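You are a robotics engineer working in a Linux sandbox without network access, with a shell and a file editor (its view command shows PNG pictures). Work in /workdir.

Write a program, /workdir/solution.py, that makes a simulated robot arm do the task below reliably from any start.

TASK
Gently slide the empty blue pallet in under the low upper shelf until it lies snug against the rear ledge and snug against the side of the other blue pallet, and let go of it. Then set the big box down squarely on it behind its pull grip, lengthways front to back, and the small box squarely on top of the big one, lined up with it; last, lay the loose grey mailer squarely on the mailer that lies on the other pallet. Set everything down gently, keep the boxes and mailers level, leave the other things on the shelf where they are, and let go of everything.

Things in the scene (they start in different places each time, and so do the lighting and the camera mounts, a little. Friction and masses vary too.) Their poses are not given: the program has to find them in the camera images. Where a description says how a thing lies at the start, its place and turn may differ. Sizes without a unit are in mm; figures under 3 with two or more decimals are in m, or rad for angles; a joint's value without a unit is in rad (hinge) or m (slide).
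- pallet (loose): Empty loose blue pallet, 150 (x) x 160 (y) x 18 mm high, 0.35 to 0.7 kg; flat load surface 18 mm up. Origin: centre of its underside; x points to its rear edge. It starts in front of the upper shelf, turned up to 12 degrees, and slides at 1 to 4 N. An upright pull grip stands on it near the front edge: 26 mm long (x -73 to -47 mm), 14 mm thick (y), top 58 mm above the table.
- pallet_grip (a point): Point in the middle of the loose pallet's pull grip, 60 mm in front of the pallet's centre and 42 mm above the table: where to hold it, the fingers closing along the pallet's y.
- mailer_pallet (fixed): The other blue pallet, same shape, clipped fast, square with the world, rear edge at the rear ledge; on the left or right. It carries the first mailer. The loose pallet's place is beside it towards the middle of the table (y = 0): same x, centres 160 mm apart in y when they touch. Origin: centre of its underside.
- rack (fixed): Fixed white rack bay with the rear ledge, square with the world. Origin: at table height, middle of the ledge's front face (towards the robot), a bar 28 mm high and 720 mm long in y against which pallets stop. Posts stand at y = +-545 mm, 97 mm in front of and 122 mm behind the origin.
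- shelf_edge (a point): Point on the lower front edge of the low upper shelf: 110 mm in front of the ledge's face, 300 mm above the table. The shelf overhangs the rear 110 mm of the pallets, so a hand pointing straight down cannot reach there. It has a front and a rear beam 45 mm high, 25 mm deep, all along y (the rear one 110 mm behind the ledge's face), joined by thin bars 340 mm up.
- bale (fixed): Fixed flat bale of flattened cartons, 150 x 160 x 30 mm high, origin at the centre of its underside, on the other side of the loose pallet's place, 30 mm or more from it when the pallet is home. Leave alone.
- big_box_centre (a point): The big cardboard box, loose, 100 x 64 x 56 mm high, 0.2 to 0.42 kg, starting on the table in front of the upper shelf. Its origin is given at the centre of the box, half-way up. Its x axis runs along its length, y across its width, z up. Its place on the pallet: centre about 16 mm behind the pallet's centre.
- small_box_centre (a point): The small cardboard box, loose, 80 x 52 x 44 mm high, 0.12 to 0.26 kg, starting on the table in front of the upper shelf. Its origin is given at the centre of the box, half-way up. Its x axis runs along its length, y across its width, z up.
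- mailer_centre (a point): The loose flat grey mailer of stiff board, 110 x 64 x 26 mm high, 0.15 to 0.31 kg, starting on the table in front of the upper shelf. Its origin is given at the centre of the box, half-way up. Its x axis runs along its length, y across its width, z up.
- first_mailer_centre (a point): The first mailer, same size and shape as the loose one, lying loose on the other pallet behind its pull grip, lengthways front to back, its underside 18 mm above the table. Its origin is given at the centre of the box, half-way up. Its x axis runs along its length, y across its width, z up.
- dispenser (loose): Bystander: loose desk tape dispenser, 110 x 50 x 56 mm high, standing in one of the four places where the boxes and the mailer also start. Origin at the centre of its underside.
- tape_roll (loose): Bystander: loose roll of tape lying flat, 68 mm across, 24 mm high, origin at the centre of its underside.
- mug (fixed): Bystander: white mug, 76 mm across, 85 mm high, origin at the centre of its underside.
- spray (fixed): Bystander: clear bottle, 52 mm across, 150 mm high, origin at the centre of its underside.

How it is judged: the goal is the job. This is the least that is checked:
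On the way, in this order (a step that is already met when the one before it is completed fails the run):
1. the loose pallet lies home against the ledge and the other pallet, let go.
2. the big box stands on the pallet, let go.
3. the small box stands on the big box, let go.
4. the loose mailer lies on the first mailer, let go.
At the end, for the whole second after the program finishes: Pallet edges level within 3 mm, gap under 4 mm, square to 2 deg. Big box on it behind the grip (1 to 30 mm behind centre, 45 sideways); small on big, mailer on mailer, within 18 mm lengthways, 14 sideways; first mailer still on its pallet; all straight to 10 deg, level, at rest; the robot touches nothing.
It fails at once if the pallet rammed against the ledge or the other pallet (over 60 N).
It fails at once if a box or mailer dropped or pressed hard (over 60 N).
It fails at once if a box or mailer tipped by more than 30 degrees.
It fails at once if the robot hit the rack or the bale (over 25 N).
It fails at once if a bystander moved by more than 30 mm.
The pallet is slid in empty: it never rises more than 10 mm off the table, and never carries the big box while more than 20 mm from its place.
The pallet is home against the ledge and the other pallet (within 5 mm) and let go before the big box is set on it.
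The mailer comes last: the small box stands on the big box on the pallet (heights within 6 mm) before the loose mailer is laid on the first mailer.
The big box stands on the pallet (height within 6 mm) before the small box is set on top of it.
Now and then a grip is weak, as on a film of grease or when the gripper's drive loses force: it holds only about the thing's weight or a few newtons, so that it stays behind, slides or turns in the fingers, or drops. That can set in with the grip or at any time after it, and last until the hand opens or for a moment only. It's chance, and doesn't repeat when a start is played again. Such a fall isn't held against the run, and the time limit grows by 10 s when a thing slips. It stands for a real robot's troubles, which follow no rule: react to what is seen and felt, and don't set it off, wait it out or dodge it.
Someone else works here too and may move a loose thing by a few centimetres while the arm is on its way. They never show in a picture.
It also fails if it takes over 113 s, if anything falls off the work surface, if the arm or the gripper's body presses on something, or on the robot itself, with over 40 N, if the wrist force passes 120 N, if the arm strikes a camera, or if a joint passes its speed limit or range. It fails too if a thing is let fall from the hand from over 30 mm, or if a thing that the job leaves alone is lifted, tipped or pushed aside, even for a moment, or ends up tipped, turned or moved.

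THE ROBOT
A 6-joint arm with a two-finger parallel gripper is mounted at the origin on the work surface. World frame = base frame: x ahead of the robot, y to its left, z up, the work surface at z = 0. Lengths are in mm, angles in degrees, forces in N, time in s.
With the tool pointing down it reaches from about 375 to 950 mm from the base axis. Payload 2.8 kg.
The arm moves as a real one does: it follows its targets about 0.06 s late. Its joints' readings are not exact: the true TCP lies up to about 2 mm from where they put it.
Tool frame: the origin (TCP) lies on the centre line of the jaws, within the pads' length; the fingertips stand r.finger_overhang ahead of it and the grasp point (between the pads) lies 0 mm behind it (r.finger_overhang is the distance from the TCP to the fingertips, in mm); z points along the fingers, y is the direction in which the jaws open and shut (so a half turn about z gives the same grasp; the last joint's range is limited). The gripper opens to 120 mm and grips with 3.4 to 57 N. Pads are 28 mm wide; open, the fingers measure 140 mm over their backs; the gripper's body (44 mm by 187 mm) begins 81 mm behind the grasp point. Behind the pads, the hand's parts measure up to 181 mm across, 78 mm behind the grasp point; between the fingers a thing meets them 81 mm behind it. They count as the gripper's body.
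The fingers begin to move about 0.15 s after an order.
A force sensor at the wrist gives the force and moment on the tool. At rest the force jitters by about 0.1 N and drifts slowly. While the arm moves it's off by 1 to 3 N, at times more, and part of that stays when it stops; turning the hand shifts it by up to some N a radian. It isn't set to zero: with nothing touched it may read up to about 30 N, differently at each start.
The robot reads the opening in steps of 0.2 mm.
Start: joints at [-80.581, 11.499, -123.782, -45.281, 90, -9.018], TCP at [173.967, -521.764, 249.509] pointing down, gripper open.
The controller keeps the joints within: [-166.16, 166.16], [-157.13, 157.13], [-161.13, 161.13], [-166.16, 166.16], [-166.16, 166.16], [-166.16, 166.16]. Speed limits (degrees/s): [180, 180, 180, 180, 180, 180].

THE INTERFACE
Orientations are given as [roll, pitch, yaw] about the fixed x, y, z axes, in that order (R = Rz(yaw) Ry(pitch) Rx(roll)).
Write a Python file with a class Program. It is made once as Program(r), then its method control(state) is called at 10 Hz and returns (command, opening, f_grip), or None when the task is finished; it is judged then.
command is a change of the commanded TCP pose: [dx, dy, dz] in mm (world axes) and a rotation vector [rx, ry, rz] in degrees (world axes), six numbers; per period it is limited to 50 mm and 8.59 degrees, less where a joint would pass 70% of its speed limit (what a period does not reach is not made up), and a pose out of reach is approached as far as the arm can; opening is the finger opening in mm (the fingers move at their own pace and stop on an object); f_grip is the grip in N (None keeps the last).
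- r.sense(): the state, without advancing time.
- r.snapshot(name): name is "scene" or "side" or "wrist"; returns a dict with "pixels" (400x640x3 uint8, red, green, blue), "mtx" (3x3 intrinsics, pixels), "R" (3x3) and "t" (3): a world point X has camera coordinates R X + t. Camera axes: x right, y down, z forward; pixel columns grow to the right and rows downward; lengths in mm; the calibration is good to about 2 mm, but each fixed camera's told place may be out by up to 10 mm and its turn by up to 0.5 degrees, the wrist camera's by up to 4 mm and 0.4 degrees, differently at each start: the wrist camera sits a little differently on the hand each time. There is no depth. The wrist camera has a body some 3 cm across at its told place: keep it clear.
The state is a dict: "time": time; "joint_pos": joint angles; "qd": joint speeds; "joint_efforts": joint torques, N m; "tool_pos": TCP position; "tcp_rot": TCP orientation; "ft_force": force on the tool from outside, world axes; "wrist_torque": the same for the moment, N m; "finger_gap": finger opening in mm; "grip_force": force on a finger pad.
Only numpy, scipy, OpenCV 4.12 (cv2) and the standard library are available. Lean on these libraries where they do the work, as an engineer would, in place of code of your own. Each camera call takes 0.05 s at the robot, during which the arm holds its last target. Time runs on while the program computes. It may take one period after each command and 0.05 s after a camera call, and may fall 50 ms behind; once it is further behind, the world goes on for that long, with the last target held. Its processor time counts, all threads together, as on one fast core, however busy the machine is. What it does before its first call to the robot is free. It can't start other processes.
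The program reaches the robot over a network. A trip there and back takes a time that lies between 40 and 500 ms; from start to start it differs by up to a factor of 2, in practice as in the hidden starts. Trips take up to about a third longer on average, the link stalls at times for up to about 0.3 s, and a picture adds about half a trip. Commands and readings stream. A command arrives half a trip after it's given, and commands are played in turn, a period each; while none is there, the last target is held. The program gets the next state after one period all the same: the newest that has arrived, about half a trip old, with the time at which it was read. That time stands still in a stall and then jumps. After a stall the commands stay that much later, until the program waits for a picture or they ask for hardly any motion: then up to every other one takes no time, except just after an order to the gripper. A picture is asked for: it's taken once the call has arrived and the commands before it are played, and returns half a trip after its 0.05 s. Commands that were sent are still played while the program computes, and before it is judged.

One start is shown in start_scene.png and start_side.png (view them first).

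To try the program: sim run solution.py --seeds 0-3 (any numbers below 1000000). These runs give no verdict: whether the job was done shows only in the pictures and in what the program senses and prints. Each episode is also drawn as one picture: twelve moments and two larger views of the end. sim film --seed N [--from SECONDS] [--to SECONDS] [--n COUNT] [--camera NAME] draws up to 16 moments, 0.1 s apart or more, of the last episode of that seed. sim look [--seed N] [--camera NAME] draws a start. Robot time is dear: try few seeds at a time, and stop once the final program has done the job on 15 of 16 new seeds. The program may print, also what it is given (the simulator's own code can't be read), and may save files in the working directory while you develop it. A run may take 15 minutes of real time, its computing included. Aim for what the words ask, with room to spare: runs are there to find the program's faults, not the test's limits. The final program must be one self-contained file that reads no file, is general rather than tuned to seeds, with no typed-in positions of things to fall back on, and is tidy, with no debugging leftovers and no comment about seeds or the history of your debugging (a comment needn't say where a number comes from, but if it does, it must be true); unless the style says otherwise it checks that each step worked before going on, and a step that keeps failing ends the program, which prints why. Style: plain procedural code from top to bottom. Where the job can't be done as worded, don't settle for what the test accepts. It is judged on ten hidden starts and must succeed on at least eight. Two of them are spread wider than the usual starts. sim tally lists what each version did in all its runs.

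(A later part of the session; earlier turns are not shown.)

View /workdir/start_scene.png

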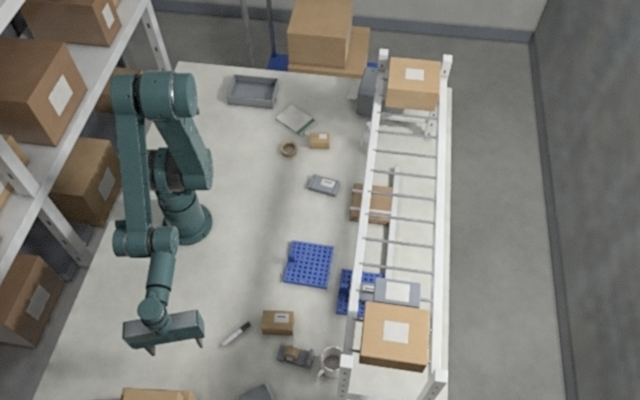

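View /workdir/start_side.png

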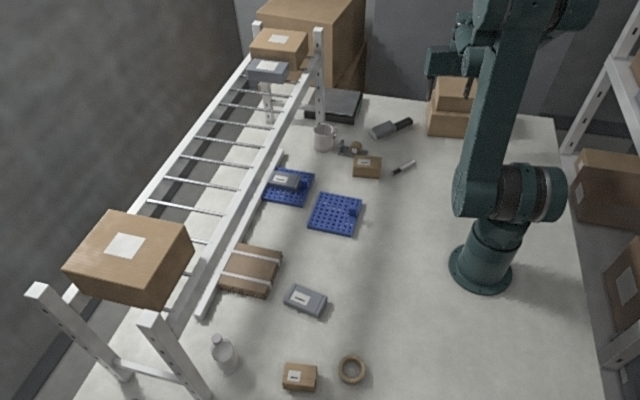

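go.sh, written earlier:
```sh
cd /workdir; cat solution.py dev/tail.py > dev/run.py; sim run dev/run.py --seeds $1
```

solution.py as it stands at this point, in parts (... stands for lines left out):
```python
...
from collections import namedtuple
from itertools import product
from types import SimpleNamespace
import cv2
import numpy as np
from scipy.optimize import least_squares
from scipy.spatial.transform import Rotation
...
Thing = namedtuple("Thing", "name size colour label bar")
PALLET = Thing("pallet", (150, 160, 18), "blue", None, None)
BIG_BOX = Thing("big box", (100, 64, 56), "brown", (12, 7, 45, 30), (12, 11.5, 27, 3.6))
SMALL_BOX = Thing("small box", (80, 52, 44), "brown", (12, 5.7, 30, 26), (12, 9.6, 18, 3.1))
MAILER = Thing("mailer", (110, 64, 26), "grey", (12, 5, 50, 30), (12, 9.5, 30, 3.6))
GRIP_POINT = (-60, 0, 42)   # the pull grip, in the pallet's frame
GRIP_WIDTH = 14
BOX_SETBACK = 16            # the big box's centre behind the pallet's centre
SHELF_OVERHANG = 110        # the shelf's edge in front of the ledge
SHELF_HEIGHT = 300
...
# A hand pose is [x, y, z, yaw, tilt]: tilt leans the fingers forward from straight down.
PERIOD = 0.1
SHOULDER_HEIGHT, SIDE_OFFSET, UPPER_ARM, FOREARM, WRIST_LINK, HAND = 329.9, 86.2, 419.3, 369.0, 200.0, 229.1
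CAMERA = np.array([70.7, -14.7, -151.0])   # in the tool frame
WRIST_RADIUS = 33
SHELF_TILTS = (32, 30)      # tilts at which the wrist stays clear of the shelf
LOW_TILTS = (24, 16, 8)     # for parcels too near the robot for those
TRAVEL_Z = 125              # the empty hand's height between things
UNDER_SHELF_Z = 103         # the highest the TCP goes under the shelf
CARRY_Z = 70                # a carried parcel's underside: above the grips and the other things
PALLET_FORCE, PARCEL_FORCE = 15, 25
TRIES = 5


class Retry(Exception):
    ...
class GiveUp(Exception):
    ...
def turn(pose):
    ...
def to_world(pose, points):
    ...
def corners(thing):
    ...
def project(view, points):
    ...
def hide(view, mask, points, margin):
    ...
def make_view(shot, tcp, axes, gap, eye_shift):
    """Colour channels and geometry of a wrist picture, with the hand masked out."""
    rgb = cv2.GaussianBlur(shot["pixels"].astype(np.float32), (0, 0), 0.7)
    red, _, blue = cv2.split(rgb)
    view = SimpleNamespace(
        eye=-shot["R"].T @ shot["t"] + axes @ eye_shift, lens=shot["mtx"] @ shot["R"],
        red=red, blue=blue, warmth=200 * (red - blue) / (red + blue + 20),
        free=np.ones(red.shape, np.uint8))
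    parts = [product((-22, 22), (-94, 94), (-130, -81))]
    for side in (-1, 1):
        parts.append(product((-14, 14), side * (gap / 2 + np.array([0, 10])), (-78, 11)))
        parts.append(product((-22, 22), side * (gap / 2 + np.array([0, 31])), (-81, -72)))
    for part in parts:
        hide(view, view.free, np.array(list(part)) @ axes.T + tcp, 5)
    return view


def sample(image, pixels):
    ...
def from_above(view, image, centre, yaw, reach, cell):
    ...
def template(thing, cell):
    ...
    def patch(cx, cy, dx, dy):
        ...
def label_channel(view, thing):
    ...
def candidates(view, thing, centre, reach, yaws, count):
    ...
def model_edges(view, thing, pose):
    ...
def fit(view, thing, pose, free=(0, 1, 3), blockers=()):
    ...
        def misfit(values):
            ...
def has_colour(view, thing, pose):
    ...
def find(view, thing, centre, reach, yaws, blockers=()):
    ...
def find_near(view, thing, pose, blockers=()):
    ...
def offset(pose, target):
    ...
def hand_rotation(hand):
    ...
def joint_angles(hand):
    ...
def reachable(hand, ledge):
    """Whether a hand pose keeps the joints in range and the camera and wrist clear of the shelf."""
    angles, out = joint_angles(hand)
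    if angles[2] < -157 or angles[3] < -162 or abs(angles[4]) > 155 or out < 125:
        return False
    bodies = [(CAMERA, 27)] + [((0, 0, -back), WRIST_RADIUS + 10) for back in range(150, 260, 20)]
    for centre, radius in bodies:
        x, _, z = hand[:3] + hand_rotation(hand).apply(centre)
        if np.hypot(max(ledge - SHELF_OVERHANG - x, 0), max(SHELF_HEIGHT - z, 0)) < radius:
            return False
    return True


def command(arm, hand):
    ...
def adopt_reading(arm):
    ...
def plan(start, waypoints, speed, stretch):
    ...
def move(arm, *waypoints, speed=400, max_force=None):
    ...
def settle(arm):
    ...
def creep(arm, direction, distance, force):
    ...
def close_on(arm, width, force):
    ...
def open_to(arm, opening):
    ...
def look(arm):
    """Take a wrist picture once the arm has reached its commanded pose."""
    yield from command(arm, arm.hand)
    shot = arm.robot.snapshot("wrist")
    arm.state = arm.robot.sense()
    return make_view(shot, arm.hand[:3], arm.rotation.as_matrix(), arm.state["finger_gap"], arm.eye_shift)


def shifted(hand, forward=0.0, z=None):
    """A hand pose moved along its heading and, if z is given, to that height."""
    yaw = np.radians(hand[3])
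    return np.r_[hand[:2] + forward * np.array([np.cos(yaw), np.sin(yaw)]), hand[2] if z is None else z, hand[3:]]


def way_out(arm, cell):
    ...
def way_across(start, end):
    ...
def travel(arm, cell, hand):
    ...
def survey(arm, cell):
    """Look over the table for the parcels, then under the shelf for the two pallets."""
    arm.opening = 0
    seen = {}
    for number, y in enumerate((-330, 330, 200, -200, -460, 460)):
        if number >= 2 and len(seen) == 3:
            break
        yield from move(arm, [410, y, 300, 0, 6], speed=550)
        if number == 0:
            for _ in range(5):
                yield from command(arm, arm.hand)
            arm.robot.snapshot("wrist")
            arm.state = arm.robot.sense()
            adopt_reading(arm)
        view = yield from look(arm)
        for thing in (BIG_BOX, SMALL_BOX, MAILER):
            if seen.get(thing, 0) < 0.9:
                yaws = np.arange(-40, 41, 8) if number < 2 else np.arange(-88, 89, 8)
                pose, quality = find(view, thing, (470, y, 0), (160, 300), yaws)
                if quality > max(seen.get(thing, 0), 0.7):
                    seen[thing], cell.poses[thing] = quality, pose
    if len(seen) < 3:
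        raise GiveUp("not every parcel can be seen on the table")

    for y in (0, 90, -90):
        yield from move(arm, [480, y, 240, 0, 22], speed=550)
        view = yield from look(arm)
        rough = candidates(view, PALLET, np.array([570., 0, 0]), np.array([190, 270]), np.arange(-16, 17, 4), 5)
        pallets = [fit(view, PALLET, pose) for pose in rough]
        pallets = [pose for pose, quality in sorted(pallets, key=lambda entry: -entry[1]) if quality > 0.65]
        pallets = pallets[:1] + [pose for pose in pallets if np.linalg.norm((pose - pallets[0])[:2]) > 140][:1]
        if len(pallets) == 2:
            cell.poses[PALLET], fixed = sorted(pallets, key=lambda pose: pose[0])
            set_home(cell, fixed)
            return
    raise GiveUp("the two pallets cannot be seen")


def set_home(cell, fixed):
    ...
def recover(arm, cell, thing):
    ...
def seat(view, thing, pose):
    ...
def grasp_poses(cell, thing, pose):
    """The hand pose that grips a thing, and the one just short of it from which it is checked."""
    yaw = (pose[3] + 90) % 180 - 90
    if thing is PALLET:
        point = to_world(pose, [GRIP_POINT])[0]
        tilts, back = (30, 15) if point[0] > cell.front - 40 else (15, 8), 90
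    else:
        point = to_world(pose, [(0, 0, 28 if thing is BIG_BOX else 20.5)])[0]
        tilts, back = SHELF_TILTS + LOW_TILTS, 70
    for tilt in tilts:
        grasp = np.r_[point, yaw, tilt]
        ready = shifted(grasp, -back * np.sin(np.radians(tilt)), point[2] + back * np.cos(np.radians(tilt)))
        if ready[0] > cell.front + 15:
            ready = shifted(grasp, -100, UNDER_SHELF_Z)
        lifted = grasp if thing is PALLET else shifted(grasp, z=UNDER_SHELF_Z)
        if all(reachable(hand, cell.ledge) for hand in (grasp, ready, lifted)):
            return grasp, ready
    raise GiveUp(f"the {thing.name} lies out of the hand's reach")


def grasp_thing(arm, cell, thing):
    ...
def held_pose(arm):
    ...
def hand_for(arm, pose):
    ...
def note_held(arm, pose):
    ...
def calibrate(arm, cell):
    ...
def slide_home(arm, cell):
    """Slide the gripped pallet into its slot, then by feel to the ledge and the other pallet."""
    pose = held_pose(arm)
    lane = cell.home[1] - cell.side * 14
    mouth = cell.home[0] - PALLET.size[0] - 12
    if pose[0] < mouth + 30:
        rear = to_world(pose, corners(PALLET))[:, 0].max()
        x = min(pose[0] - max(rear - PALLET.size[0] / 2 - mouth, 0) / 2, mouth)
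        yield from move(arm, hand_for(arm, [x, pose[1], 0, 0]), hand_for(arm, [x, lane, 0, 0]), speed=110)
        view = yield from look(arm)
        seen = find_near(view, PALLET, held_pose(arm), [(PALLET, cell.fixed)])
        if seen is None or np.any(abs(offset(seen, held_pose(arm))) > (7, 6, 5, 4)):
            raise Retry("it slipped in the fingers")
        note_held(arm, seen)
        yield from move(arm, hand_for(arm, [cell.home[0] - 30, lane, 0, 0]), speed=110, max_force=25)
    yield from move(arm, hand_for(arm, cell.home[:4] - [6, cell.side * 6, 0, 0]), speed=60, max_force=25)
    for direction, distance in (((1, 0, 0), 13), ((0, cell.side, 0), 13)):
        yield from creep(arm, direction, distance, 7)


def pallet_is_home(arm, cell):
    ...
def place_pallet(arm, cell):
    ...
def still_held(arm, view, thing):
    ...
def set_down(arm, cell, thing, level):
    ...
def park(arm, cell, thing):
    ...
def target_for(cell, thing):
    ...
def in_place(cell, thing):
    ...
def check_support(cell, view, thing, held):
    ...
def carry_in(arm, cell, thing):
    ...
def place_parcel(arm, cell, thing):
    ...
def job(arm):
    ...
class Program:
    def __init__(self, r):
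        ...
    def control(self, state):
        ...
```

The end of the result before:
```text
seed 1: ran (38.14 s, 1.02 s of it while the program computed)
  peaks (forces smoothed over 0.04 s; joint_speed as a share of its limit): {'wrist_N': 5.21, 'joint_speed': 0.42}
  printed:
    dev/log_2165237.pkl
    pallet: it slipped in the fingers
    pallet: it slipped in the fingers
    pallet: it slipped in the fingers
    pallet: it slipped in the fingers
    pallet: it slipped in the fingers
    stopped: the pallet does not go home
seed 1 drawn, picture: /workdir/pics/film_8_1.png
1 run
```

```bash
cd /workdir; python3 dev/show.py dev/log_2165237.pkl pfi 0 22 | head -90;  python3 dev/show.py dev/log_2165237.pkl t 9 15.5
```

View /workdir/dev/sheet.png

```text
0.0 survey/move [ 175.9 -518.3  246.3  -70.9   -0.5] F [ 0.9 -5.6 -2.5] gap 120.0 0.0
1.5 survey [ 410. -330.  300.    0.    6.] F [ 1.6 -1.2 -1.8] gap 0.4 0.0
2.0 survey/look [ 410.2 -331.7  303.9   -0.     6.6] F [ 1.5 -2.2 -2.1] gap 0.4 0.0
2.4 survey/move [ 410.2 -327.2  303.9   -0.     6.6] F [ 1.4 -2.2 -2. ] gap 0.4 0.0
4.7 survey/look [410. 330. 300.   0.   6.] F [ 3.  -1.8 -3.4] gap 0.4 0.0
4.8 survey/move [411.2 324.4 299.    0.    6.3] F [ 0.9 -0.3 -1.6] gap 0.4 0.0
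6.3 survey/look [480.   0. 240.   0.  22.] F [ 0.4 -4.2 -2.5] gap 0.4 0.0
6.4 place_pallet/grasp_thing/travel/move [480.   0. 240.   0.  22.] F [ 1.4 -3.4 -0.2] gap 0.4 0.0
7.9 place_pallet/grasp_thing/look [ 408.1 -100.4  131.1   -2.6    8. ] F [ 1.4 -3.1 -3.2] gap 50.0 0.0
8.0 place_pallet/grasp_thing/move [ 408.  -100.8  131.1   -2.3    8. ] F [ 1.5 -2.6 -1.4] gap 50.0 0.0
9.7 place_pallet/grasp_thing/close_on [ 420.4 -101.4   42.    -2.3    8. ] F [ 1.7 -3.1 -2.9] gap 50.0 0.0
10.4 place_pallet/calibrate/look [ 420.4 -101.4   42.    -2.3    8. ] F [ 1.3 -2.4 -2.8] gap 13.8 15.0
10.5 place_pallet/slide_home/move [ 420.4 -102.5   42.    -1.3    8. ] F [ 0.9 -2.2 -2.4] gap 13.8 15.0
12.2 place_pallet/slide_home/look [420.4 -12.9  42.    0.    8. ] F [ 2.2 -2.9 -3.4] gap 14.0 15.0
12.3 place_pallet/open_to [420.4 -12.9  42.    0.    8. ] F [ 2.2 -3.3 -4.3] gap 14.0 15.0
13.2 place_pallet/grasp_thing/travel/move [419.7 -12.9  46.4   0.    8. ] F [ 1.5 -1.9 -1.6] gap 47.9 0.0
13.9 place_pallet/grasp_thing/look [407.8 -12.9 131.1   0.    8. ] F [ 2.2 -2.6 -1.4] gap 50.0 0.0
14.0 place_pallet/grasp_thing/travel/move [408.2 -16.3 131.1  -0.    8. ] F [ 0.3 -1.4 -1.1] gap 50.0 0.0
14.6 place_pallet/grasp_thing/look [409.1 -26.5 131.1  -0.    8. ] F [ 0.9 -0.8 -2.3] gap 50.0 0.0
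14.7 place_pallet/grasp_thing/move [409.1 -26.6 131.1   0.    8. ] F [ 1.9 -3.2 -1.9] gap 50.0 0.0
16.4 place_pallet/grasp_thing/close_on [421.6 -26.6  42.    0.    8. ] F [ 2.3 -2.4 -2.1] gap 50.0 0.0
17.1 place_pallet/calibrate/look [421.6 -26.6  42.    0.    8. ] F [ 1.  -2.  -3.1] gap 14.0 15.0
17.2 place_pallet/slide_home/move [421.6 -26.6  42.    0.    8. ] F [ 1.2 -2.1 -2.6] gap 14.0 15.0
18.2 place_pallet/slide_home/look [421.6 -12.9  42.    0.    8. ] F [ 2.5 -3.3 -1.9] gap 14.0 15.0
18.3 place_pallet/open_to [421.6 -12.9  42.    0.    8. ] F [ 2.2 -2.8 -2.1] gap 14.0 15.0
19.1 place_pallet/grasp_thing/travel/move [421.  -12.9  46.4   0.    8. ] F [ 1.4 -2.7 -2.3] gap 48.2 0.0
19.8 place_pallet/grasp_thing/look [409.1 -12.9 131.1   0.    8. ] F [ 3.4 -3.2 -0.4] gap 50.0 0.0
19.9 place_pallet/grasp_thing/travel/move [409.3 -16.3 131.1   0.    8. ] F [ 0.7 -3.  -1.5] gap 50.0 0.0
20.6 place_pallet/grasp_thing/look [410.1 -26.5 131.1   0.2   8. ] F [ 1.  -2.4 -2.5] gap 50.0 0.0
20.7 place_pallet/grasp_thing/move [410.  -26.5 131.1   0.2   8. ] F [ 1.5 -3.2 -1.5] gap 50.0 0.0
22.4 place_pallet/grasp_thing/close_on [422.5 -26.5  42.    0.2   8. ] F [ 1.9 -2.6 -2.9] gap 50.0 0.0
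23.1 place_pallet/calibrate/look [422.5 -26.5  42.    0.2   8. ] F [ 1.4 -1.7 -3.5] gap 14.0 15.0
23.2 place_pallet/slide_home/move [422.5 -26.3  42.    0.    8. ] F [ 1.5 -1.8 -3.6] gap 14.0 15.0
24.1 place_pallet/slide_home/look [422.5 -12.9  42.    0.    8. ] F [ 1.3 -2.7 -3.4] gap 14.0 15.0
24.2 place_pallet/open_to [422.5 -12.9  42.    0.    8. ] F [ 1.6 -2.8 -2.4] gap 14.0 15.0
24.9 place_pallet/grasp_thing/travel/move [421.9 -12.9  46.4   0.    8. ] F [ 1.6 -2.1 -2.1] gap 48.2 0.0
25.6 place_pallet/grasp_thing/look [410.  -12.9 131.1   0.    8. ] F [ 1.3 -3.5 -1. ] gap 50.0 0.0
25.7 place_pallet/grasp_thing/travel/move [410.1 -16.3 131.1   0.1   8. ] F [ 1.3 -3.6 -1.4] gap 50.0 0.0
26.4 place_pallet/grasp_thing/look [410.7 -26.4 131.1   0.2   8. ] F [ 1.7 -1.6 -2.4] gap 50.0 0.0
26.4 place_pallet/grasp_thing/move [410.8 -26.5 131.1   0.2   8. ] F [ 1.2 -2.6 -2.7] gap 50.0 0.0
28.2 place_pallet/grasp_thing/close_on [423.4 -26.4  42.    0.2   8. ] F [ 1.8 -1.5 -2.1] gap 50.0 0.0
28.9 place_pallet/calibrate/look [423.4 -26.4  42.    0.2   8. ] F [ 1.5 -2.1 -3.6] gap 14.0 15.0
29.0 place_pallet/slide_home/move [423.4 -26.3  42.    0.1   8. ] F [ 1.6 -1.8 -3.9] gap 14.0 15.0
29.9 place_pallet/slide_home/look [423.4 -12.9  42.    0.    8. ] F [ 2.  -2.8 -3.6] gap 14.0 15.0
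30.0 place_pallet/open_to [423.4 -12.9  42.    0.    8. ] F [ 2.4 -2.6 -4.2] gap 14.0 15.0
30.8 place_pallet/grasp_thing/travel/move [422.8 -12.9  46.4   0.    8. ] F [ 1.3 -2.1 -2.2] gap 47.9 0.0
31.4 place_pallet/grasp_thing/look [410.8 -12.9 131.1   0.    8. ] F [-0.1 -2.7  0.2] gap 50.0 0.0
31.6 place_pallet/grasp_thing/travel/move [411.1 -16.3 131.1   0.1   8. ] F [ 0.9 -2.  -0.7] gap 50.0 0.0
32.2 place_pallet/grasp_thing/look [411.7 -26.4 131.1   0.3   8. ] F [ 0.6 -2.1 -1.9] gap 50.0 0.0
32.3 place_pallet/grasp_thing/move [411.6 -26.5 131.1   0.3   8. ] F [ 1.3 -3.  -1.2] gap 50.0 0.0
34.1 place_pallet/grasp_thing/close_on [424.1 -26.5  42.    0.3   8. ] F [ 1.2 -2.4 -2.3] gap 50.0 0.0
34.8 place_pallet/calibrate/look [424.1 -26.5  42.    0.3   8. ] F [ 1.6 -2.4 -3.5] gap 14.0 15.0
34.9 place_pallet/slide_home/move [424.1 -26.3  42.    0.1   8. ] F [ 1.7 -2.4 -3.9] gap 14.0 15.0
35.8 place_pallet/slide_home/look [424.1 -12.9  42.    0.    8. ] F [ 1.7 -2.9 -3.3] gap 14.0 15.0
35.9 place_pallet/open_to [424.1 -12.9  42.    0.    8. ] F [ 1.6 -2.6 -3.2] gap 14.0 15.0
36.7  [424.1 -12.9  42.    0.    8. ] F [ 1.7 -2.6 -1.7] gap 47.5 0.0
2.66 0 big box 3 [ 445.9 -268.7    0.    -6.7    0.     0. ] d [-0.3  0.4  0.   1.3  0.   0. ] 1.0
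2.66 0 mailer 3 [ 396.9 -474.3    0.     3.5    0.     0. ] d [ 0.9 -0.3  0.   3.5  0.   0. ] 0.9
5.06 1 small box 3 [464.7 141.6   0.   13.1   0.    0. ] d [ 0.6 -0.7  0.   5.1  0.   0. ] 1.0
6.69 2 pallet 3 [ 662.8 -186.9    0.     0.1    0.     0. ] d [ 2.8 -0.9  0.   0.1  0.   0. ] 0.88
6.69 2 pallet 3 [ 480.6 -103.7    0.    -2.6    0.     0. ] d [ 0.6  1.3  0.  -2.6  0.   0. ] 1.0
8.26 3 pallet 3 [ 480.4 -103.8    0.    -2.3    0.     0. ] d [-0.2 -0.1  0.   0.3  0.   0. ] 0.97
12.59 5 pallet 3 [482.3 -26.1   0.    0.1   0.    0. ] d [0.4 0.3 0.  0.1 0.  0. ] 0.95
14.23 6 pallet 3 [481.6 -26.6   0.   -0.    0.    0. ] d [-0.2 -0.1  0.  -0.   0.   0. ] 0.98
14.94 7 pallet 3 [481.6 -26.6   0.    0.    0.    0. ] d [-1.5 -1.5  0.   0.1  0.   0. ] 0.97
18.56 9 pallet 3 [483.3 -25.9   0.    0.4   0.    0. ] d [0.2 0.5 0.  0.4 0.  0. ] 0.96
20.19 10 pallet 3 [482.6 -26.3   0.    0.2   0.    0. ] d [-0.5  0.2  0.   0.2  0.   0. ] 0.98
20.96 11 pallet 3 [482.5 -26.3   0.    0.2   0.    0. ] d [-1.6 -1.5  0.  -0.   0.   0. ] 0.97
24.43 13 pallet 3 [484.1 -25.8   0.    0.4   0.    0. ] d [0.1 0.6 0.  0.4 0.  0. ] 0.96
26.01 14 pallet 3 [483.2 -26.1   0.    0.2   0.    0. ] d [-0.8  0.3  0.   0.2  0.   0. ] 0.98
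26.73 15 pallet 3 [483.4 -26.2   0.    0.2   0.    0. ] d [-1.3 -1.6  0.  -0.   0.   0. ] 0.97
30.25 17 pallet 3 [485.2 -25.7   0.    0.5   0.    0. ] d [0.3 0.7 0.  0.5 0.  0. ] 0.96
31.82 18 pallet 3 [484.2 -26.1   0.    0.3   0.    0. ] d [-0.7  0.3  0.   0.3  0.   0. ] 0.98
32.61 19 pallet 3 [484.1 -26.2   0.    0.3   0.    0. ] d [-1.6 -1.6  0.   0.   0.   0. ] 0.97
36.15 21 pallet 3 [485.9 -25.8   0.    0.4   0.    0. ] d [0.3 0.7 0.  0.4 0.  0. ] 0.96
9.06 lace_pallet/grasp_thing/move [ 415.7 -101.2   75.6   -2.3    8. ] [ -7.6 -15.1  32.7] F [ 2.7 -3.  -2.6] gap 50.0 0.0
9.16 lace_pallet/grasp_thing/move [ 417.2 -101.3   64.7   -2.3    8. ] [ -7.7 -15.9  32.7] F [ 1.3 -2.2 -1.4] gap 50.0 0.0
9.25 lace_pallet/grasp_thing/move [ 418.5 -101.3   55.3   -2.3    8. ] [ -7.6 -16.7  31.4] F [ 2.5 -2.3 -1.3] gap 50.0 0.0
9.36 lace_pallet/grasp_thing/move [ 419.6 -101.4   48.1   -2.3    8. ] [ -6.9 -16.7  25.8] F [ 1.4 -3.3 -2.1] gap 50.0 0.0
9.46 lace_pallet/grasp_thing/move [ 420.2 -101.4   43.5   -2.3    8. ] [ -6.  -16.7  19.4] F [ 1.3 -1.4 -3.1] gap 50.0 0.0
9.56 lace_pallet/grasp_thing/move [ 420.4 -101.4   42.    -2.3    8. ] [ -4.9 -16.7  11.6] F [ 2.4 -1.4 -1.8] gap 50.0 0.0
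9.66 _pallet/grasp_thing/close_on [ 420.4 -101.4   42.    -2.3    8. ] [ -4.  -16.7   4.4] F [ 1.7 -3.1 -2.9] gap 50.0 0.0
9.75 _pallet/grasp_thing/close_on [ 420.4 -101.4   42.    -2.3    8. ] [ -2.2 -16.6   1.2] F [ 2.2 -2.1 -1.1] gap 50.0 0.0
9.86 _pallet/grasp_thing/close_on [ 420.4 -101.4   42.    -2.3    8. ] [ -1.1 -16.3  -0.5] F [ 2.  -2.4 -1.8] gap 50.0 0.0
9.96 _pallet/grasp_thing/close_on [ 420.4 -101.4   42.    -2.3    8. ] [ -0.5 -15.9  -0.3] F [ 1.6 -2.4 -1.9] gap 50.0 0.0
10.05 _pallet/grasp_thing/close_on [ 420.4 -101.4   42.    -2.3    8. ] [ -0.4 -14.9  -0.4] F [ 3.   1.3 -1.8] gap 34.3 0.6
10.16 _pallet/grasp_thing/close_on [ 420.4 -101.4   42.    -2.3    8. ] [ -0.5 -15.4  -0.4] F [ 2.  -1.1 -1.7] gap 14.9 14.6
10.26 _pallet/grasp_thing/close_on [ 420.4 -101.4   42.    -2.3    8. ] [ -0.6 -16.3  -0.4] F [ 0.7 -3.6 -1.4] gap 14.0 15.0
10.36 place_pallet/calibrate/look [ 420.4 -101.4   42.    -2.3    8. ] [ -0.4 -16.2  -0.4] F [ 1.3 -2.4 -2.8] gap 13.8 15.0
10.46 place_pallet/slide_home/move [ 420.4 -102.5   42.    -1.3    8. ] [ -0.4 -15.1  -0.4] F [ 0.9 -2.2 -2.4] gap 13.8 15.0
10.82 place_pallet/slide_home/move [ 420.4 -103.5   42.    -0.     8. ] [ -0.4 -14.1  -0.4] F [ 0.8 -2.3 -2.5] gap 13.8 15.0
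10.93 place_pallet/slide_home/move [ 420.4 -101.1   42.     0.     8. ] [ -0.4 -16.5  -0.4] F [ 1.1 -2.5 -2.3] gap 13.8 15.0
11.03 place_pallet/slide_home/move [420.4 -96.4  42.    0.    8. ] [  0.1 -21.3  -0.4] F [ 0.8 -3.3 -3.5] gap 13.8 15.0
11.12 place_pallet/slide_home/move [420.4 -89.6  42.    0.    8. ] [  0.6 -27.9  -0.5] F [ 1.6 -2.1 -3.2] gap 13.8 15.0
11.22 place_pallet/slide_home/move [420.4 -81.1  42.    0.    8. ] [  0.6 -36.3  -0.5] F [ 1.4 -2.8 -2.7] gap 13.8 15.0
11.32 place_pallet/slide_home/move [420.4 -71.5  42.    0.    8. ] [  1.4 -43.   -0.5] F [ 1.1 -2.6 -2.8] gap 14.0 15.0
11.43 place_pallet/slide_home/move [420.4 -61.1  42.    0.    8. ] [  1.8 -45.8   0.3] F [ 1.3 -2.5 -8.8] gap 13.8 15.0
11.53 place_pallet/slide_home/move [420.4 -50.5  42.    0.    8. ] [  2.3 -46.7   1.5] F [ 1.7 -3.8 -7.6] gap 14.0 15.0
11.62 place_pallet/slide_home/move [420.4 -40.4  42.    0.    8. ] [  1.8 -46.5   1.3] F [ 1.1 -3.5 -5.8] gap 14.0 15.0
11.72 place_pallet/slide_home/move [420.4 -31.3  42.    0.    8. ] [  1.6 -44.8   1. ] F [ 1.2 -4.2 -4.4] gap 14.0 15.0
11.82 place_pallet/slide_home/move [420.4 -23.6  42.    0.    8. ] [  1.3 -41.9   0.8] F [ 2.3 -2.4 -3.7] gap 14.0 15.0
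11.93 place_pallet/slide_home/move [420.4 -17.8  42.    0.    8. ] [  0.8 -37.4   0.3] F [ 2.1 -2.9 -3.3] gap 14.0 15.0
12.02 place_pallet/slide_home/move [420.4 -14.1  42.    0.    8. ] [  0.6 -32.7   0.2] F [ 3.6 -3.9 -4.6] gap 14.0 15.0
12.12 place_pallet/slide_home/move [420.4 -12.9  42.    0.    8. ] [  0.4 -25.6   0.1] F [ 2.5 -2.7 -4.9] gap 14.0 15.0
12.22 place_pallet/slide_home/look [420.4 -12.9  42.    0.    8. ] [  0.3 -20.5  -0. ] F [ 2.2 -2.9 -3.4] gap 14.0 15.0
12.32 place_pallet/open_to [420.4 -12.9  42.    0.    8. ] [  0.2 -16.7  -0. ] F [ 2.2 -3.3 -4.3] gap 14.0 15.0
12.77 place_pallet/open_to [420.4 -12.9  42.    0.    8. ] [  0.2 -15.6  -0. ] F [ 1.6 -2.8 -3.8] gap 14.0 15.0
12.87 place_pallet/open_to [420.4 -12.9  42.    0.    8. ] [  0.2 -15.6  -0. ] F [ 1.8 -2.7 -4. ] gap 14.0 15.0
12.96 place_pallet/open_to [420.4 -12.9  42.    0.    8. ] [  0.2 -15.6  -0. ] F [ 1.9 -2.7 -3.9] gap 14.0 15.0
13.07 place_pallet/open_to [420.4 -12.9  42.    0.    8. ] [  0.1 -15.4   0. ] F [ 1.6 -2.6 -2. ] gap 33.7 0.0
13.17 llet/grasp_thing/travel/move [419.7 -12.9  46.4   0.    8. ] [  0.7 -15.5  -4.4] F [ 1.5 -1.9 -1.6] gap 47.9 0.0
13.27 llet/grasp_thing/travel/move [418.  -12.9  58.8   0.    8. ] [  2.5 -15.5 -16.7] F [ 1.8 -1.9 -2. ] gap 49.7 0.0
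13.37 llet/grasp_thing/travel/move [415.5 -12.9  76.6   0.    8. ] [  4.9 -15.5 -34.6] F [ 2.4 -2.1 -1.6] gap 50.0 0.0
13.47 llet/grasp_thing/travel/move [412.7 -12.9  96.5   0.    8. ] [  5.8 -14.9 -51.4] F [ 1.8 -3.1 -3.1] gap 50.0 0.0
13.56 llet/grasp_thing/travel/move [410.2 -12.9 114.3   0.    8. ] [  6.7 -14.3 -58. ] F [ 2.1 -2.6 -0.8] gap 50.0 0.0
13.66 llet/grasp_thing/travel/move [408.5 -12.9 126.7   0.    8. ] [  6.1 -13.6 -52.6] F [ 3.7 -2.2 -1.4] gap 50.0 0.0
13.77 llet/grasp_thing/travel/move [407.8 -12.9 131.1   0.    8. ] [  3.9 -13.1 -35.1] F [ 2.7 -2.5 -1.3] gap 50.0 0.0
13.87 lace_pallet/grasp_thing/look [407.8 -12.9 131.1   0.    8. ] [  1.8 -13.1 -16.7] F [ 2.2 -2.6 -1.4] gap 50.0 0.0
13.96 llet/grasp_thing/travel/move [408.2 -16.3 131.1  -0.    8. ] [ 0.1 -9.9 -4.8] F [ 0.3 -1.4 -1.1] gap 50.0 0.0
14.38 llet/grasp_thing/travel/move [408.8 -23.1 131.1  -0.    8. ] [-2.4 -4.8 -0.8] F [ 1.3 -2.3 -1.7] gap 50.0 0.0
14.48 llet/grasp_thing/travel/move [409.1 -26.5 131.1  -0.    8. ] [-2.9 -1.8 -1. ] F [ 1.3 -0.9 -2.4] gap 50.0 0.0
14.58 lace_pallet/grasp_thing/look [409.1 -26.5 131.1  -0.    8. ] [-3.7 -5.3 -1.8] F [ 0.9 -0.8 -2.3] gap 50.0 0.0
14.68 lace_pallet/grasp_thing/move [409.1 -26.6 131.1   0.    8. ] [ -2.2 -12.1  -1.3] F [ 1.9 -3.2 -1.9] gap 50.0 0.0
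15.13 lace_pallet/grasp_thing/move [409.1 -26.6 131.1   0.    8. ] [ -0.1 -16.   -0.2] F [ 1.6 -2.3 -1.9] gap 50.0 0.0
15.23 lace_pallet/grasp_thing/move [409.2 -26.6 129.9   0.    8. ] [ -0.2 -16.1   1.1] F [ 1.4 -2.2 -1.9] gap 50.0 0.0
15.33 lace_pallet/grasp_thing/move [409.8 -26.6 125.7   0.    8. ] [ -0.7 -15.9   5.3] F [ 1.6 -2.3 -2.3] gap 50.0 0.0
15.43 lace_pallet/grasp_thing/move [410.8 -26.6 118.8   0.    8. ] [ -1.6 -15.9  12.3] F [ 1.6 -2.3 -1.8] gap 50.0 0.0
```

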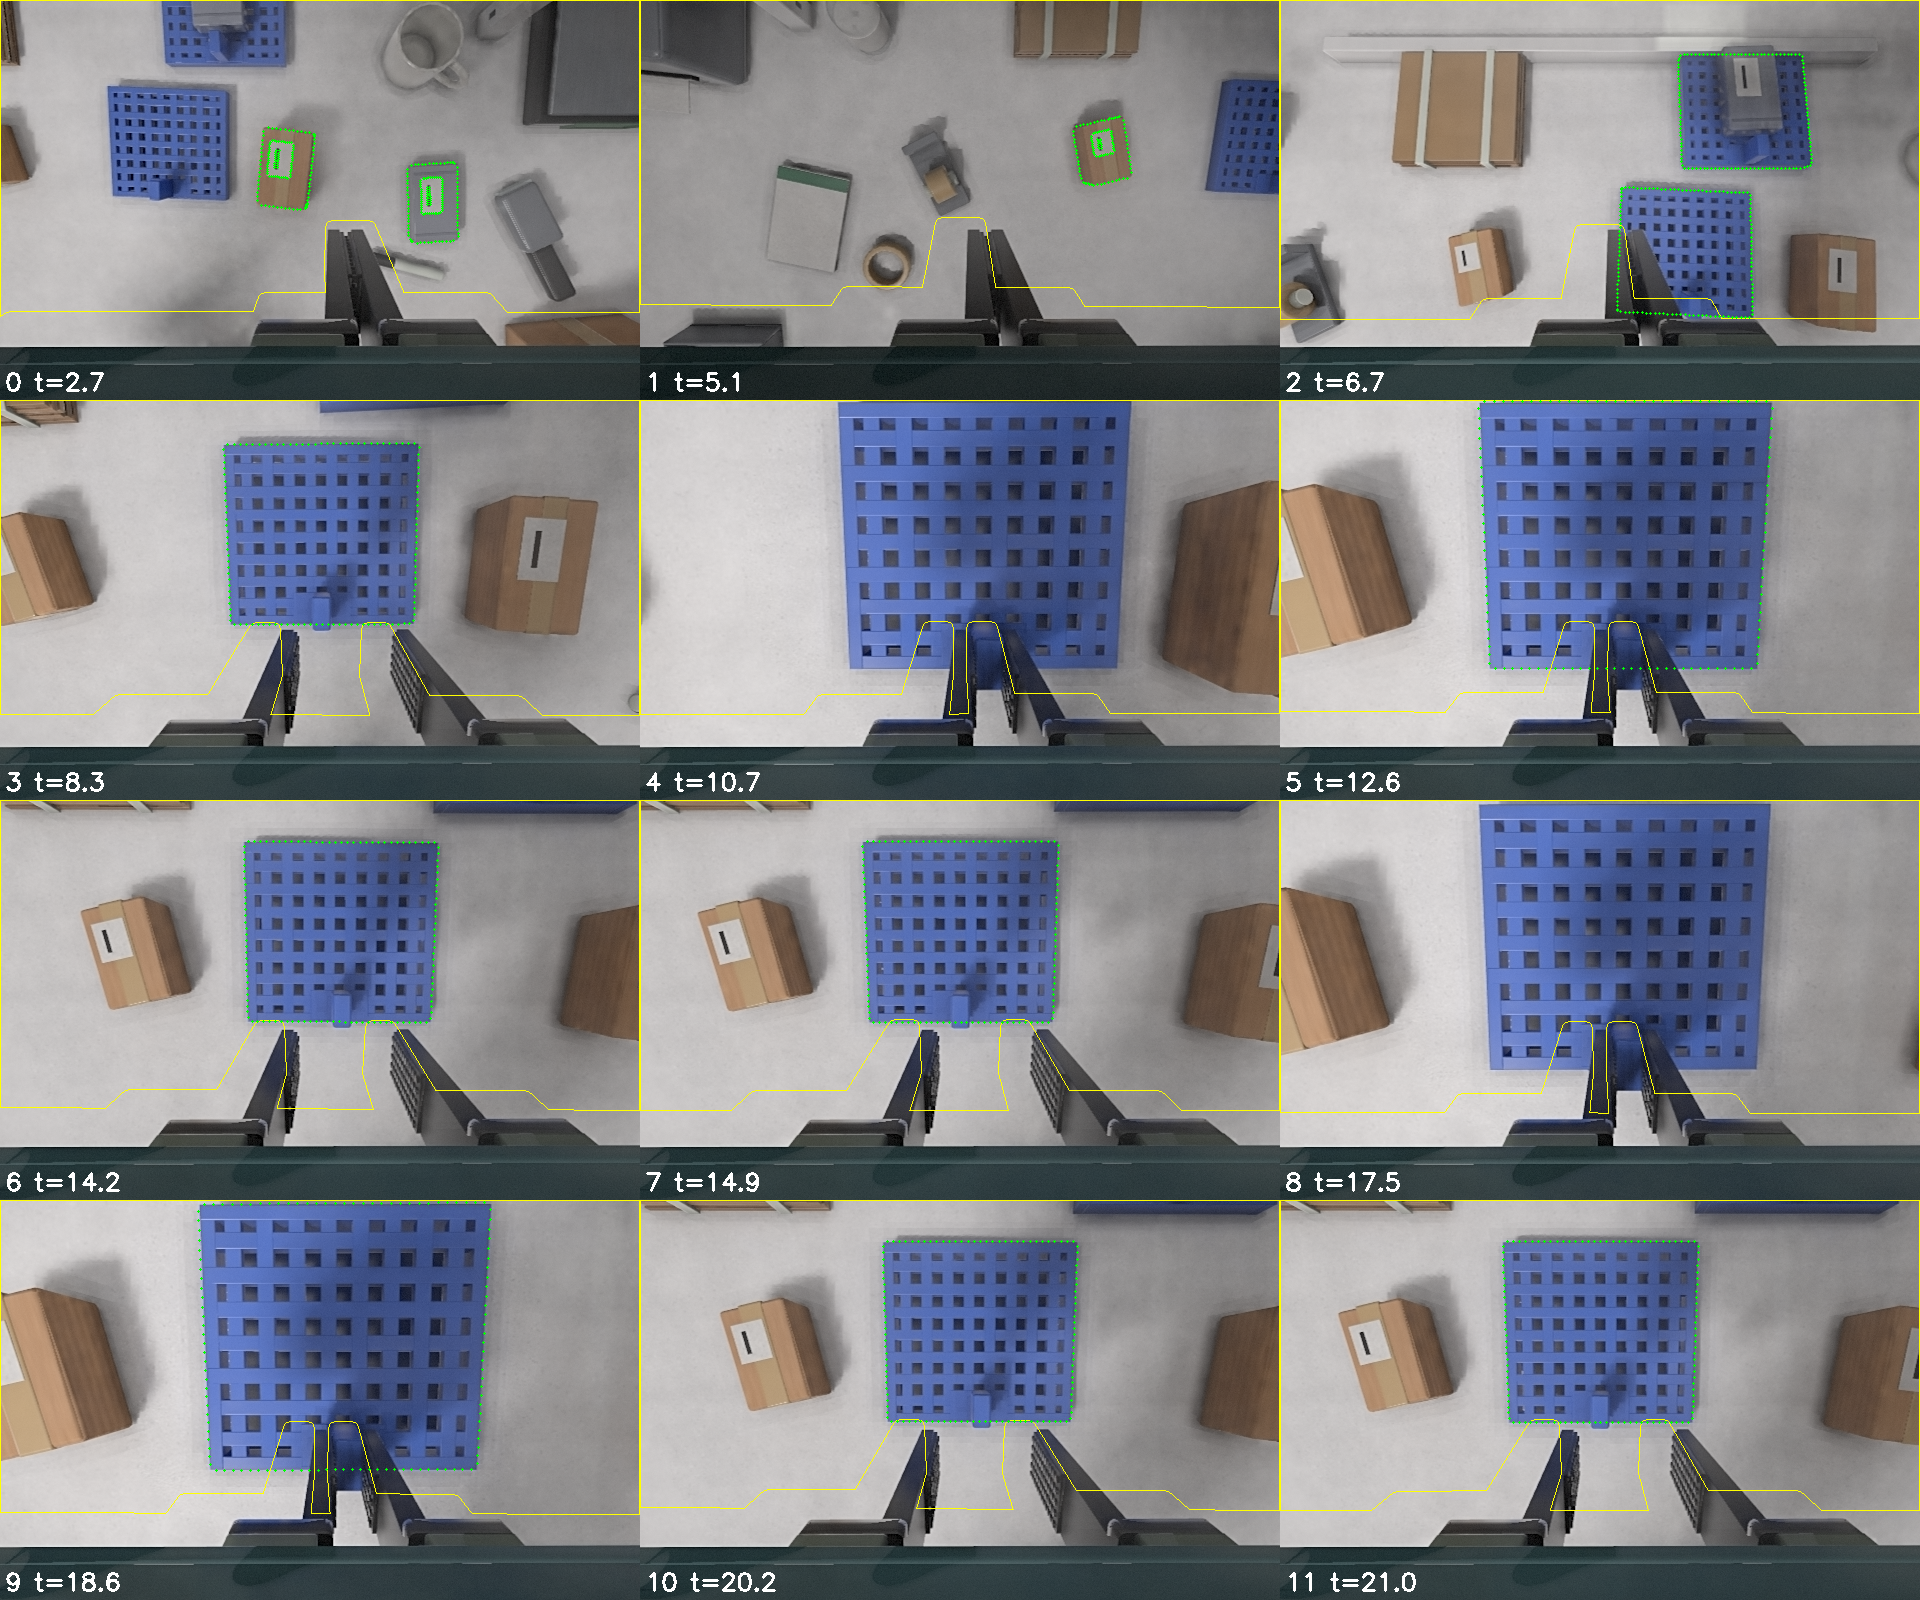

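```bash
cd /workdir; python3 - <<'E'
s=open('solution.py').read()
s=s.replace("speed=550","speed=480")
s=s.replace("(-130, -81))]","(-130, -90))]").replace("product((-22, 22), side * (gap / 2 + np.array([0, 31])), (-81, -72))","product((-18, 18), side * (gap / 2 + np.array([0, 31])), (-90, -78))")
s=s.replace('''        if number == 0:
            for _ in range(5):
                yield from command(arm, arm.hand)
            arm.robot.snapshot("wrist")
            arm.state = arm.robot.sense()
            adopt_reading(arm)
''','')
s=s.replace('''    shot = arm.robot.snapshot("wrist")
    arm.state = arm.robot.sense()
    return make_view(shot, arm.hand[:3], arm.rotation.as_matrix(), arm.state["finger_gap"], arm.eye_shift)
''','''    shot = arm.robot.snapshot("wrist")
    arm.state = arm.robot.sense()
    eye = -shot["R"].T @ shot["t"]
    if np.linalg.norm(eye - arm.hand[:3] - arm.rotation.apply(CAMERA)) > 2.5:
        # Motion that the controller cut short is not made up, so start afresh from the reading.
        for _ in range(3):
            yield np.zeros(6)
        shot = arm.robot.snapshot("wrist")
        arm.state = arm.robot.sense()
        adopt_reading(arm)
    return make_view(shot, arm.hand[:3], arm.rotation.as_matrix(), arm.state["finger_gap"], arm.eye_shift)
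''')
open('solution.py','w').write(s)
import solution as S, numpy as np
for h in ([420,-101,42,-2,15],[397,-101,129,-2,15],[420,0,42,0,15],[397,0,129,0,15],[397,0,129,0,8]): print(S.joint_angles(np.array(h,float)),S.reachable(np.array(h,float),738))
E
```

```text
(array([ -28.65914301,   62.09542525, -150.92010653, -136.48221996,
        -26.65914301]), np.float64(169.4915740858046)) True
(array([ -30.504224  ,   39.53874943, -159.50323024, -122.29198866,
        -28.504224  ]), np.float64(146.53610267774323)) False
(array([ -13.82615476,   65.0976314 , -152.2041345 , -141.88593396,
        -13.82615476]), np.float64(156.6974902930376)) True
(array([ -14.78855934,   43.25822231, -161.48252024, -129.26520863,
        -14.78855934]), np.float64(132.909755314269)) False
(array([ -13.65586632,   29.65112205, -158.26212757, -105.68990639,
        -13.65586632]), np.float64(156.6334799567395)) False
```

```bash
cd /workdir; python3 - <<'E'
s=open('solution.py').read()
s=s.replace("TRAVEL_Z = 125 ","TRAVEL_Z = 105 ")
s=s.replace("tilts, back = (30, 15) if point[0] > cell.front - 40 else (15, 8), 90","tilts, back = (30, 12) if point[0] > cell.front - 40 else (12, 8, 5), 55")
s=s.replace("if ready[0] > cell.front + 15:","if thing is not PALLET and ready[0] > cell.front + 15:")
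s=s.replace("        if all(reachable(hand, cell.ledge) for hand in (grasp, ready, lifted)):","        if all(reachable(hand, cell.ledge) for hand in (grasp, ready, shifted(ready, z=TRAVEL_Z), lifted)):")
s=s.replace("hand_for(arm, [x, lane, 0, 0]), speed=110)","hand_for(arm, [mouth, lane, 0, 0]), speed=110)")
s=s.replace("angles[2] < -157 or angles[3] < -162","angles[2] < -158.5 or angles[3] < -163").replace("out < 125","out < 120")
open('solution.py','w').write(s)
import solution as S, numpy as np
from types import SimpleNamespace as N
c=N(ledge=738,front=558)
for th,ys in ((S.PALLET,(-150,-80,0,80,150)),(S.SMALL_BOX,(-500,-350,-250,-200,-160,130,160,200,250,350,500))):
  for y in ys:
    o=[]
    for x in ((420,440,460,480,500,580,660) if th is S.PALLET else (340,370,400,430,460,500,560,600,680)):
        t=[]
        for yaw in (-20,0,20):
            try: t.append('%2d'%S.grasp_poses(c,th,np.array([x,y,0,yaw*(.6 if th is S.PALLET else 1),0,0.]))[0][4])
            except S.GiveUp: t.append('--')
        o.append('%d:'%x+','.join(t))
    print(th.name,y,'  '.join(o))
E
bash dev/go.sh 1
```

```text
pallet -150 420:--, 5, 8  440: 8, 8,12  460:12,12,12  480:12,12,12  500:12,12,12  580:30,30,30  660:30,30,30
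pallet -80 420:--,--,--  440:--,--, 5  460: 8, 8, 8  480:12,12,12  500:12,12,12  580:30,30,30  660:30,30,30
pallet 0 420:--,--,--  440:--,--,--  460: 8, 5, 8  480:12,12,12  500:12,12,12  580:30,30,30  660:30,30,30
pallet 80 420:--,--,--  440: 5, 5,--  460:12, 8, 8  480:12,12,12  500:12,12,12  580:30,30,30  660:30,30,30
pallet 150 420: 8, 5,--  440:12, 8, 8  460:12,12,12  480:12,12,12  500:12,12,12  580:30,30,30  660:30,30,30
small box -500 340:32,32,32  370:32,32,32  400:32,32,32  430:32,32,32  460:32,32,32  500:32,32,32  560:32,32,32  600:32,32,32  680:32,32,32
small box -350 340:32,32,32  370:32,32,32  400:32,32,32  430:32,32,32  460:32,32,32  500:32,32,32  560:32,32,32  600:32,32,32  680:32,32,32
small box -250 340: 8, 8,24  370:24,24,32  400:30,32,32  430:32,32,32  460:32,32,32  500:32,32,32  560:32,32,32  600:32,32,32  680:32,32,32
small box -200 340:--,--, 8  370: 8, 8,16  400:24,24,32  430:24,32,32  460:32,32,32  500:32,32,32  560:32,32,32  600:32,32,32  680:32,32,32
small box -160 340:--,--,--  370:--, 8, 8  400:16,16,16  430:24,30,32  460:30,32,32  500:32,32,32  560:32,32,32  600:32,32,32  680:32,32,32
small box 130 340:--,--,--  370:--,--,--  400:24, 8, 8  430:32,24,24  460:32,30,24  500:32,32,32  560:32,32,32  600:32,32,32  680:32,32,32
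small box 160 340:--,--,--  370: 8, 8, 8  400:32,24,16  430:32,24,24  460:32,32,30  500:32,32,32  560:32,32,32  600:32,32,32  680:32,32,32
small box 200 340: 8,--,--  370:32,16, 8  400:32,24,24  430:32,32,24  460:32,32,32  500:32,32,32  560:32,32,32  600:32,32,32  680:32,32,32
small box 250 340:32,24, 8  370:32,30,24  400:32,32,24  430:32,32,32  460:32,32,32  500:32,32,32  560:32,32,32  600:32,32,32  680:32,32,32
small box 350 340:32,32,32  370:32,32,32  400:32,32,32  430:32,32,32  460:32,32,32  500:32,32,32  560:32,32,32  600:32,32,32  680:32,32,32
small box 500 340:32,32,32  370:32,32,32  400:32,32,32  430:32,32,32  460:32,32,32  500:32,32,32  560:32,32,32  600:32,32,32  680:32,32,32
seed 1: ran (120.38 s, 0.73 s of it while the program computed)
  peaks (forces smoothed over 0.04 s; joint_speed as a share of its limit): {'wrist_N': 22.83, 'joint_speed': 0.49}
  printed:
    dev/log_2166483.pkl
    pallet: -0.4 mm lengthways, +3.8 mm sideways, -0.1 deg from home
    pallet: -0.3 mm lengthways, +5.9 mm sideways, -0.1 deg from home
    pallet: -0.4 mm lengthways, +4.8 mm sideways, -0.1 deg from home
    pallet: -0.8 mm lengthways, -1.3 mm sideways, +0.3 deg from home
    big box: +1.0 mm lengthways, +0.6 mm sideways, -0.6 deg from its place
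    small box: -3.5 mm lengthways, +0.8 mm sideways, -1.0 deg from its place
    mailer: +1.1 mm lengthways, +1.2 mm sideways, +0.3 deg from its place
    done after 119 s
seed 1 drawn, picture: /workdir/pics/film_9_1.png
1 run
```

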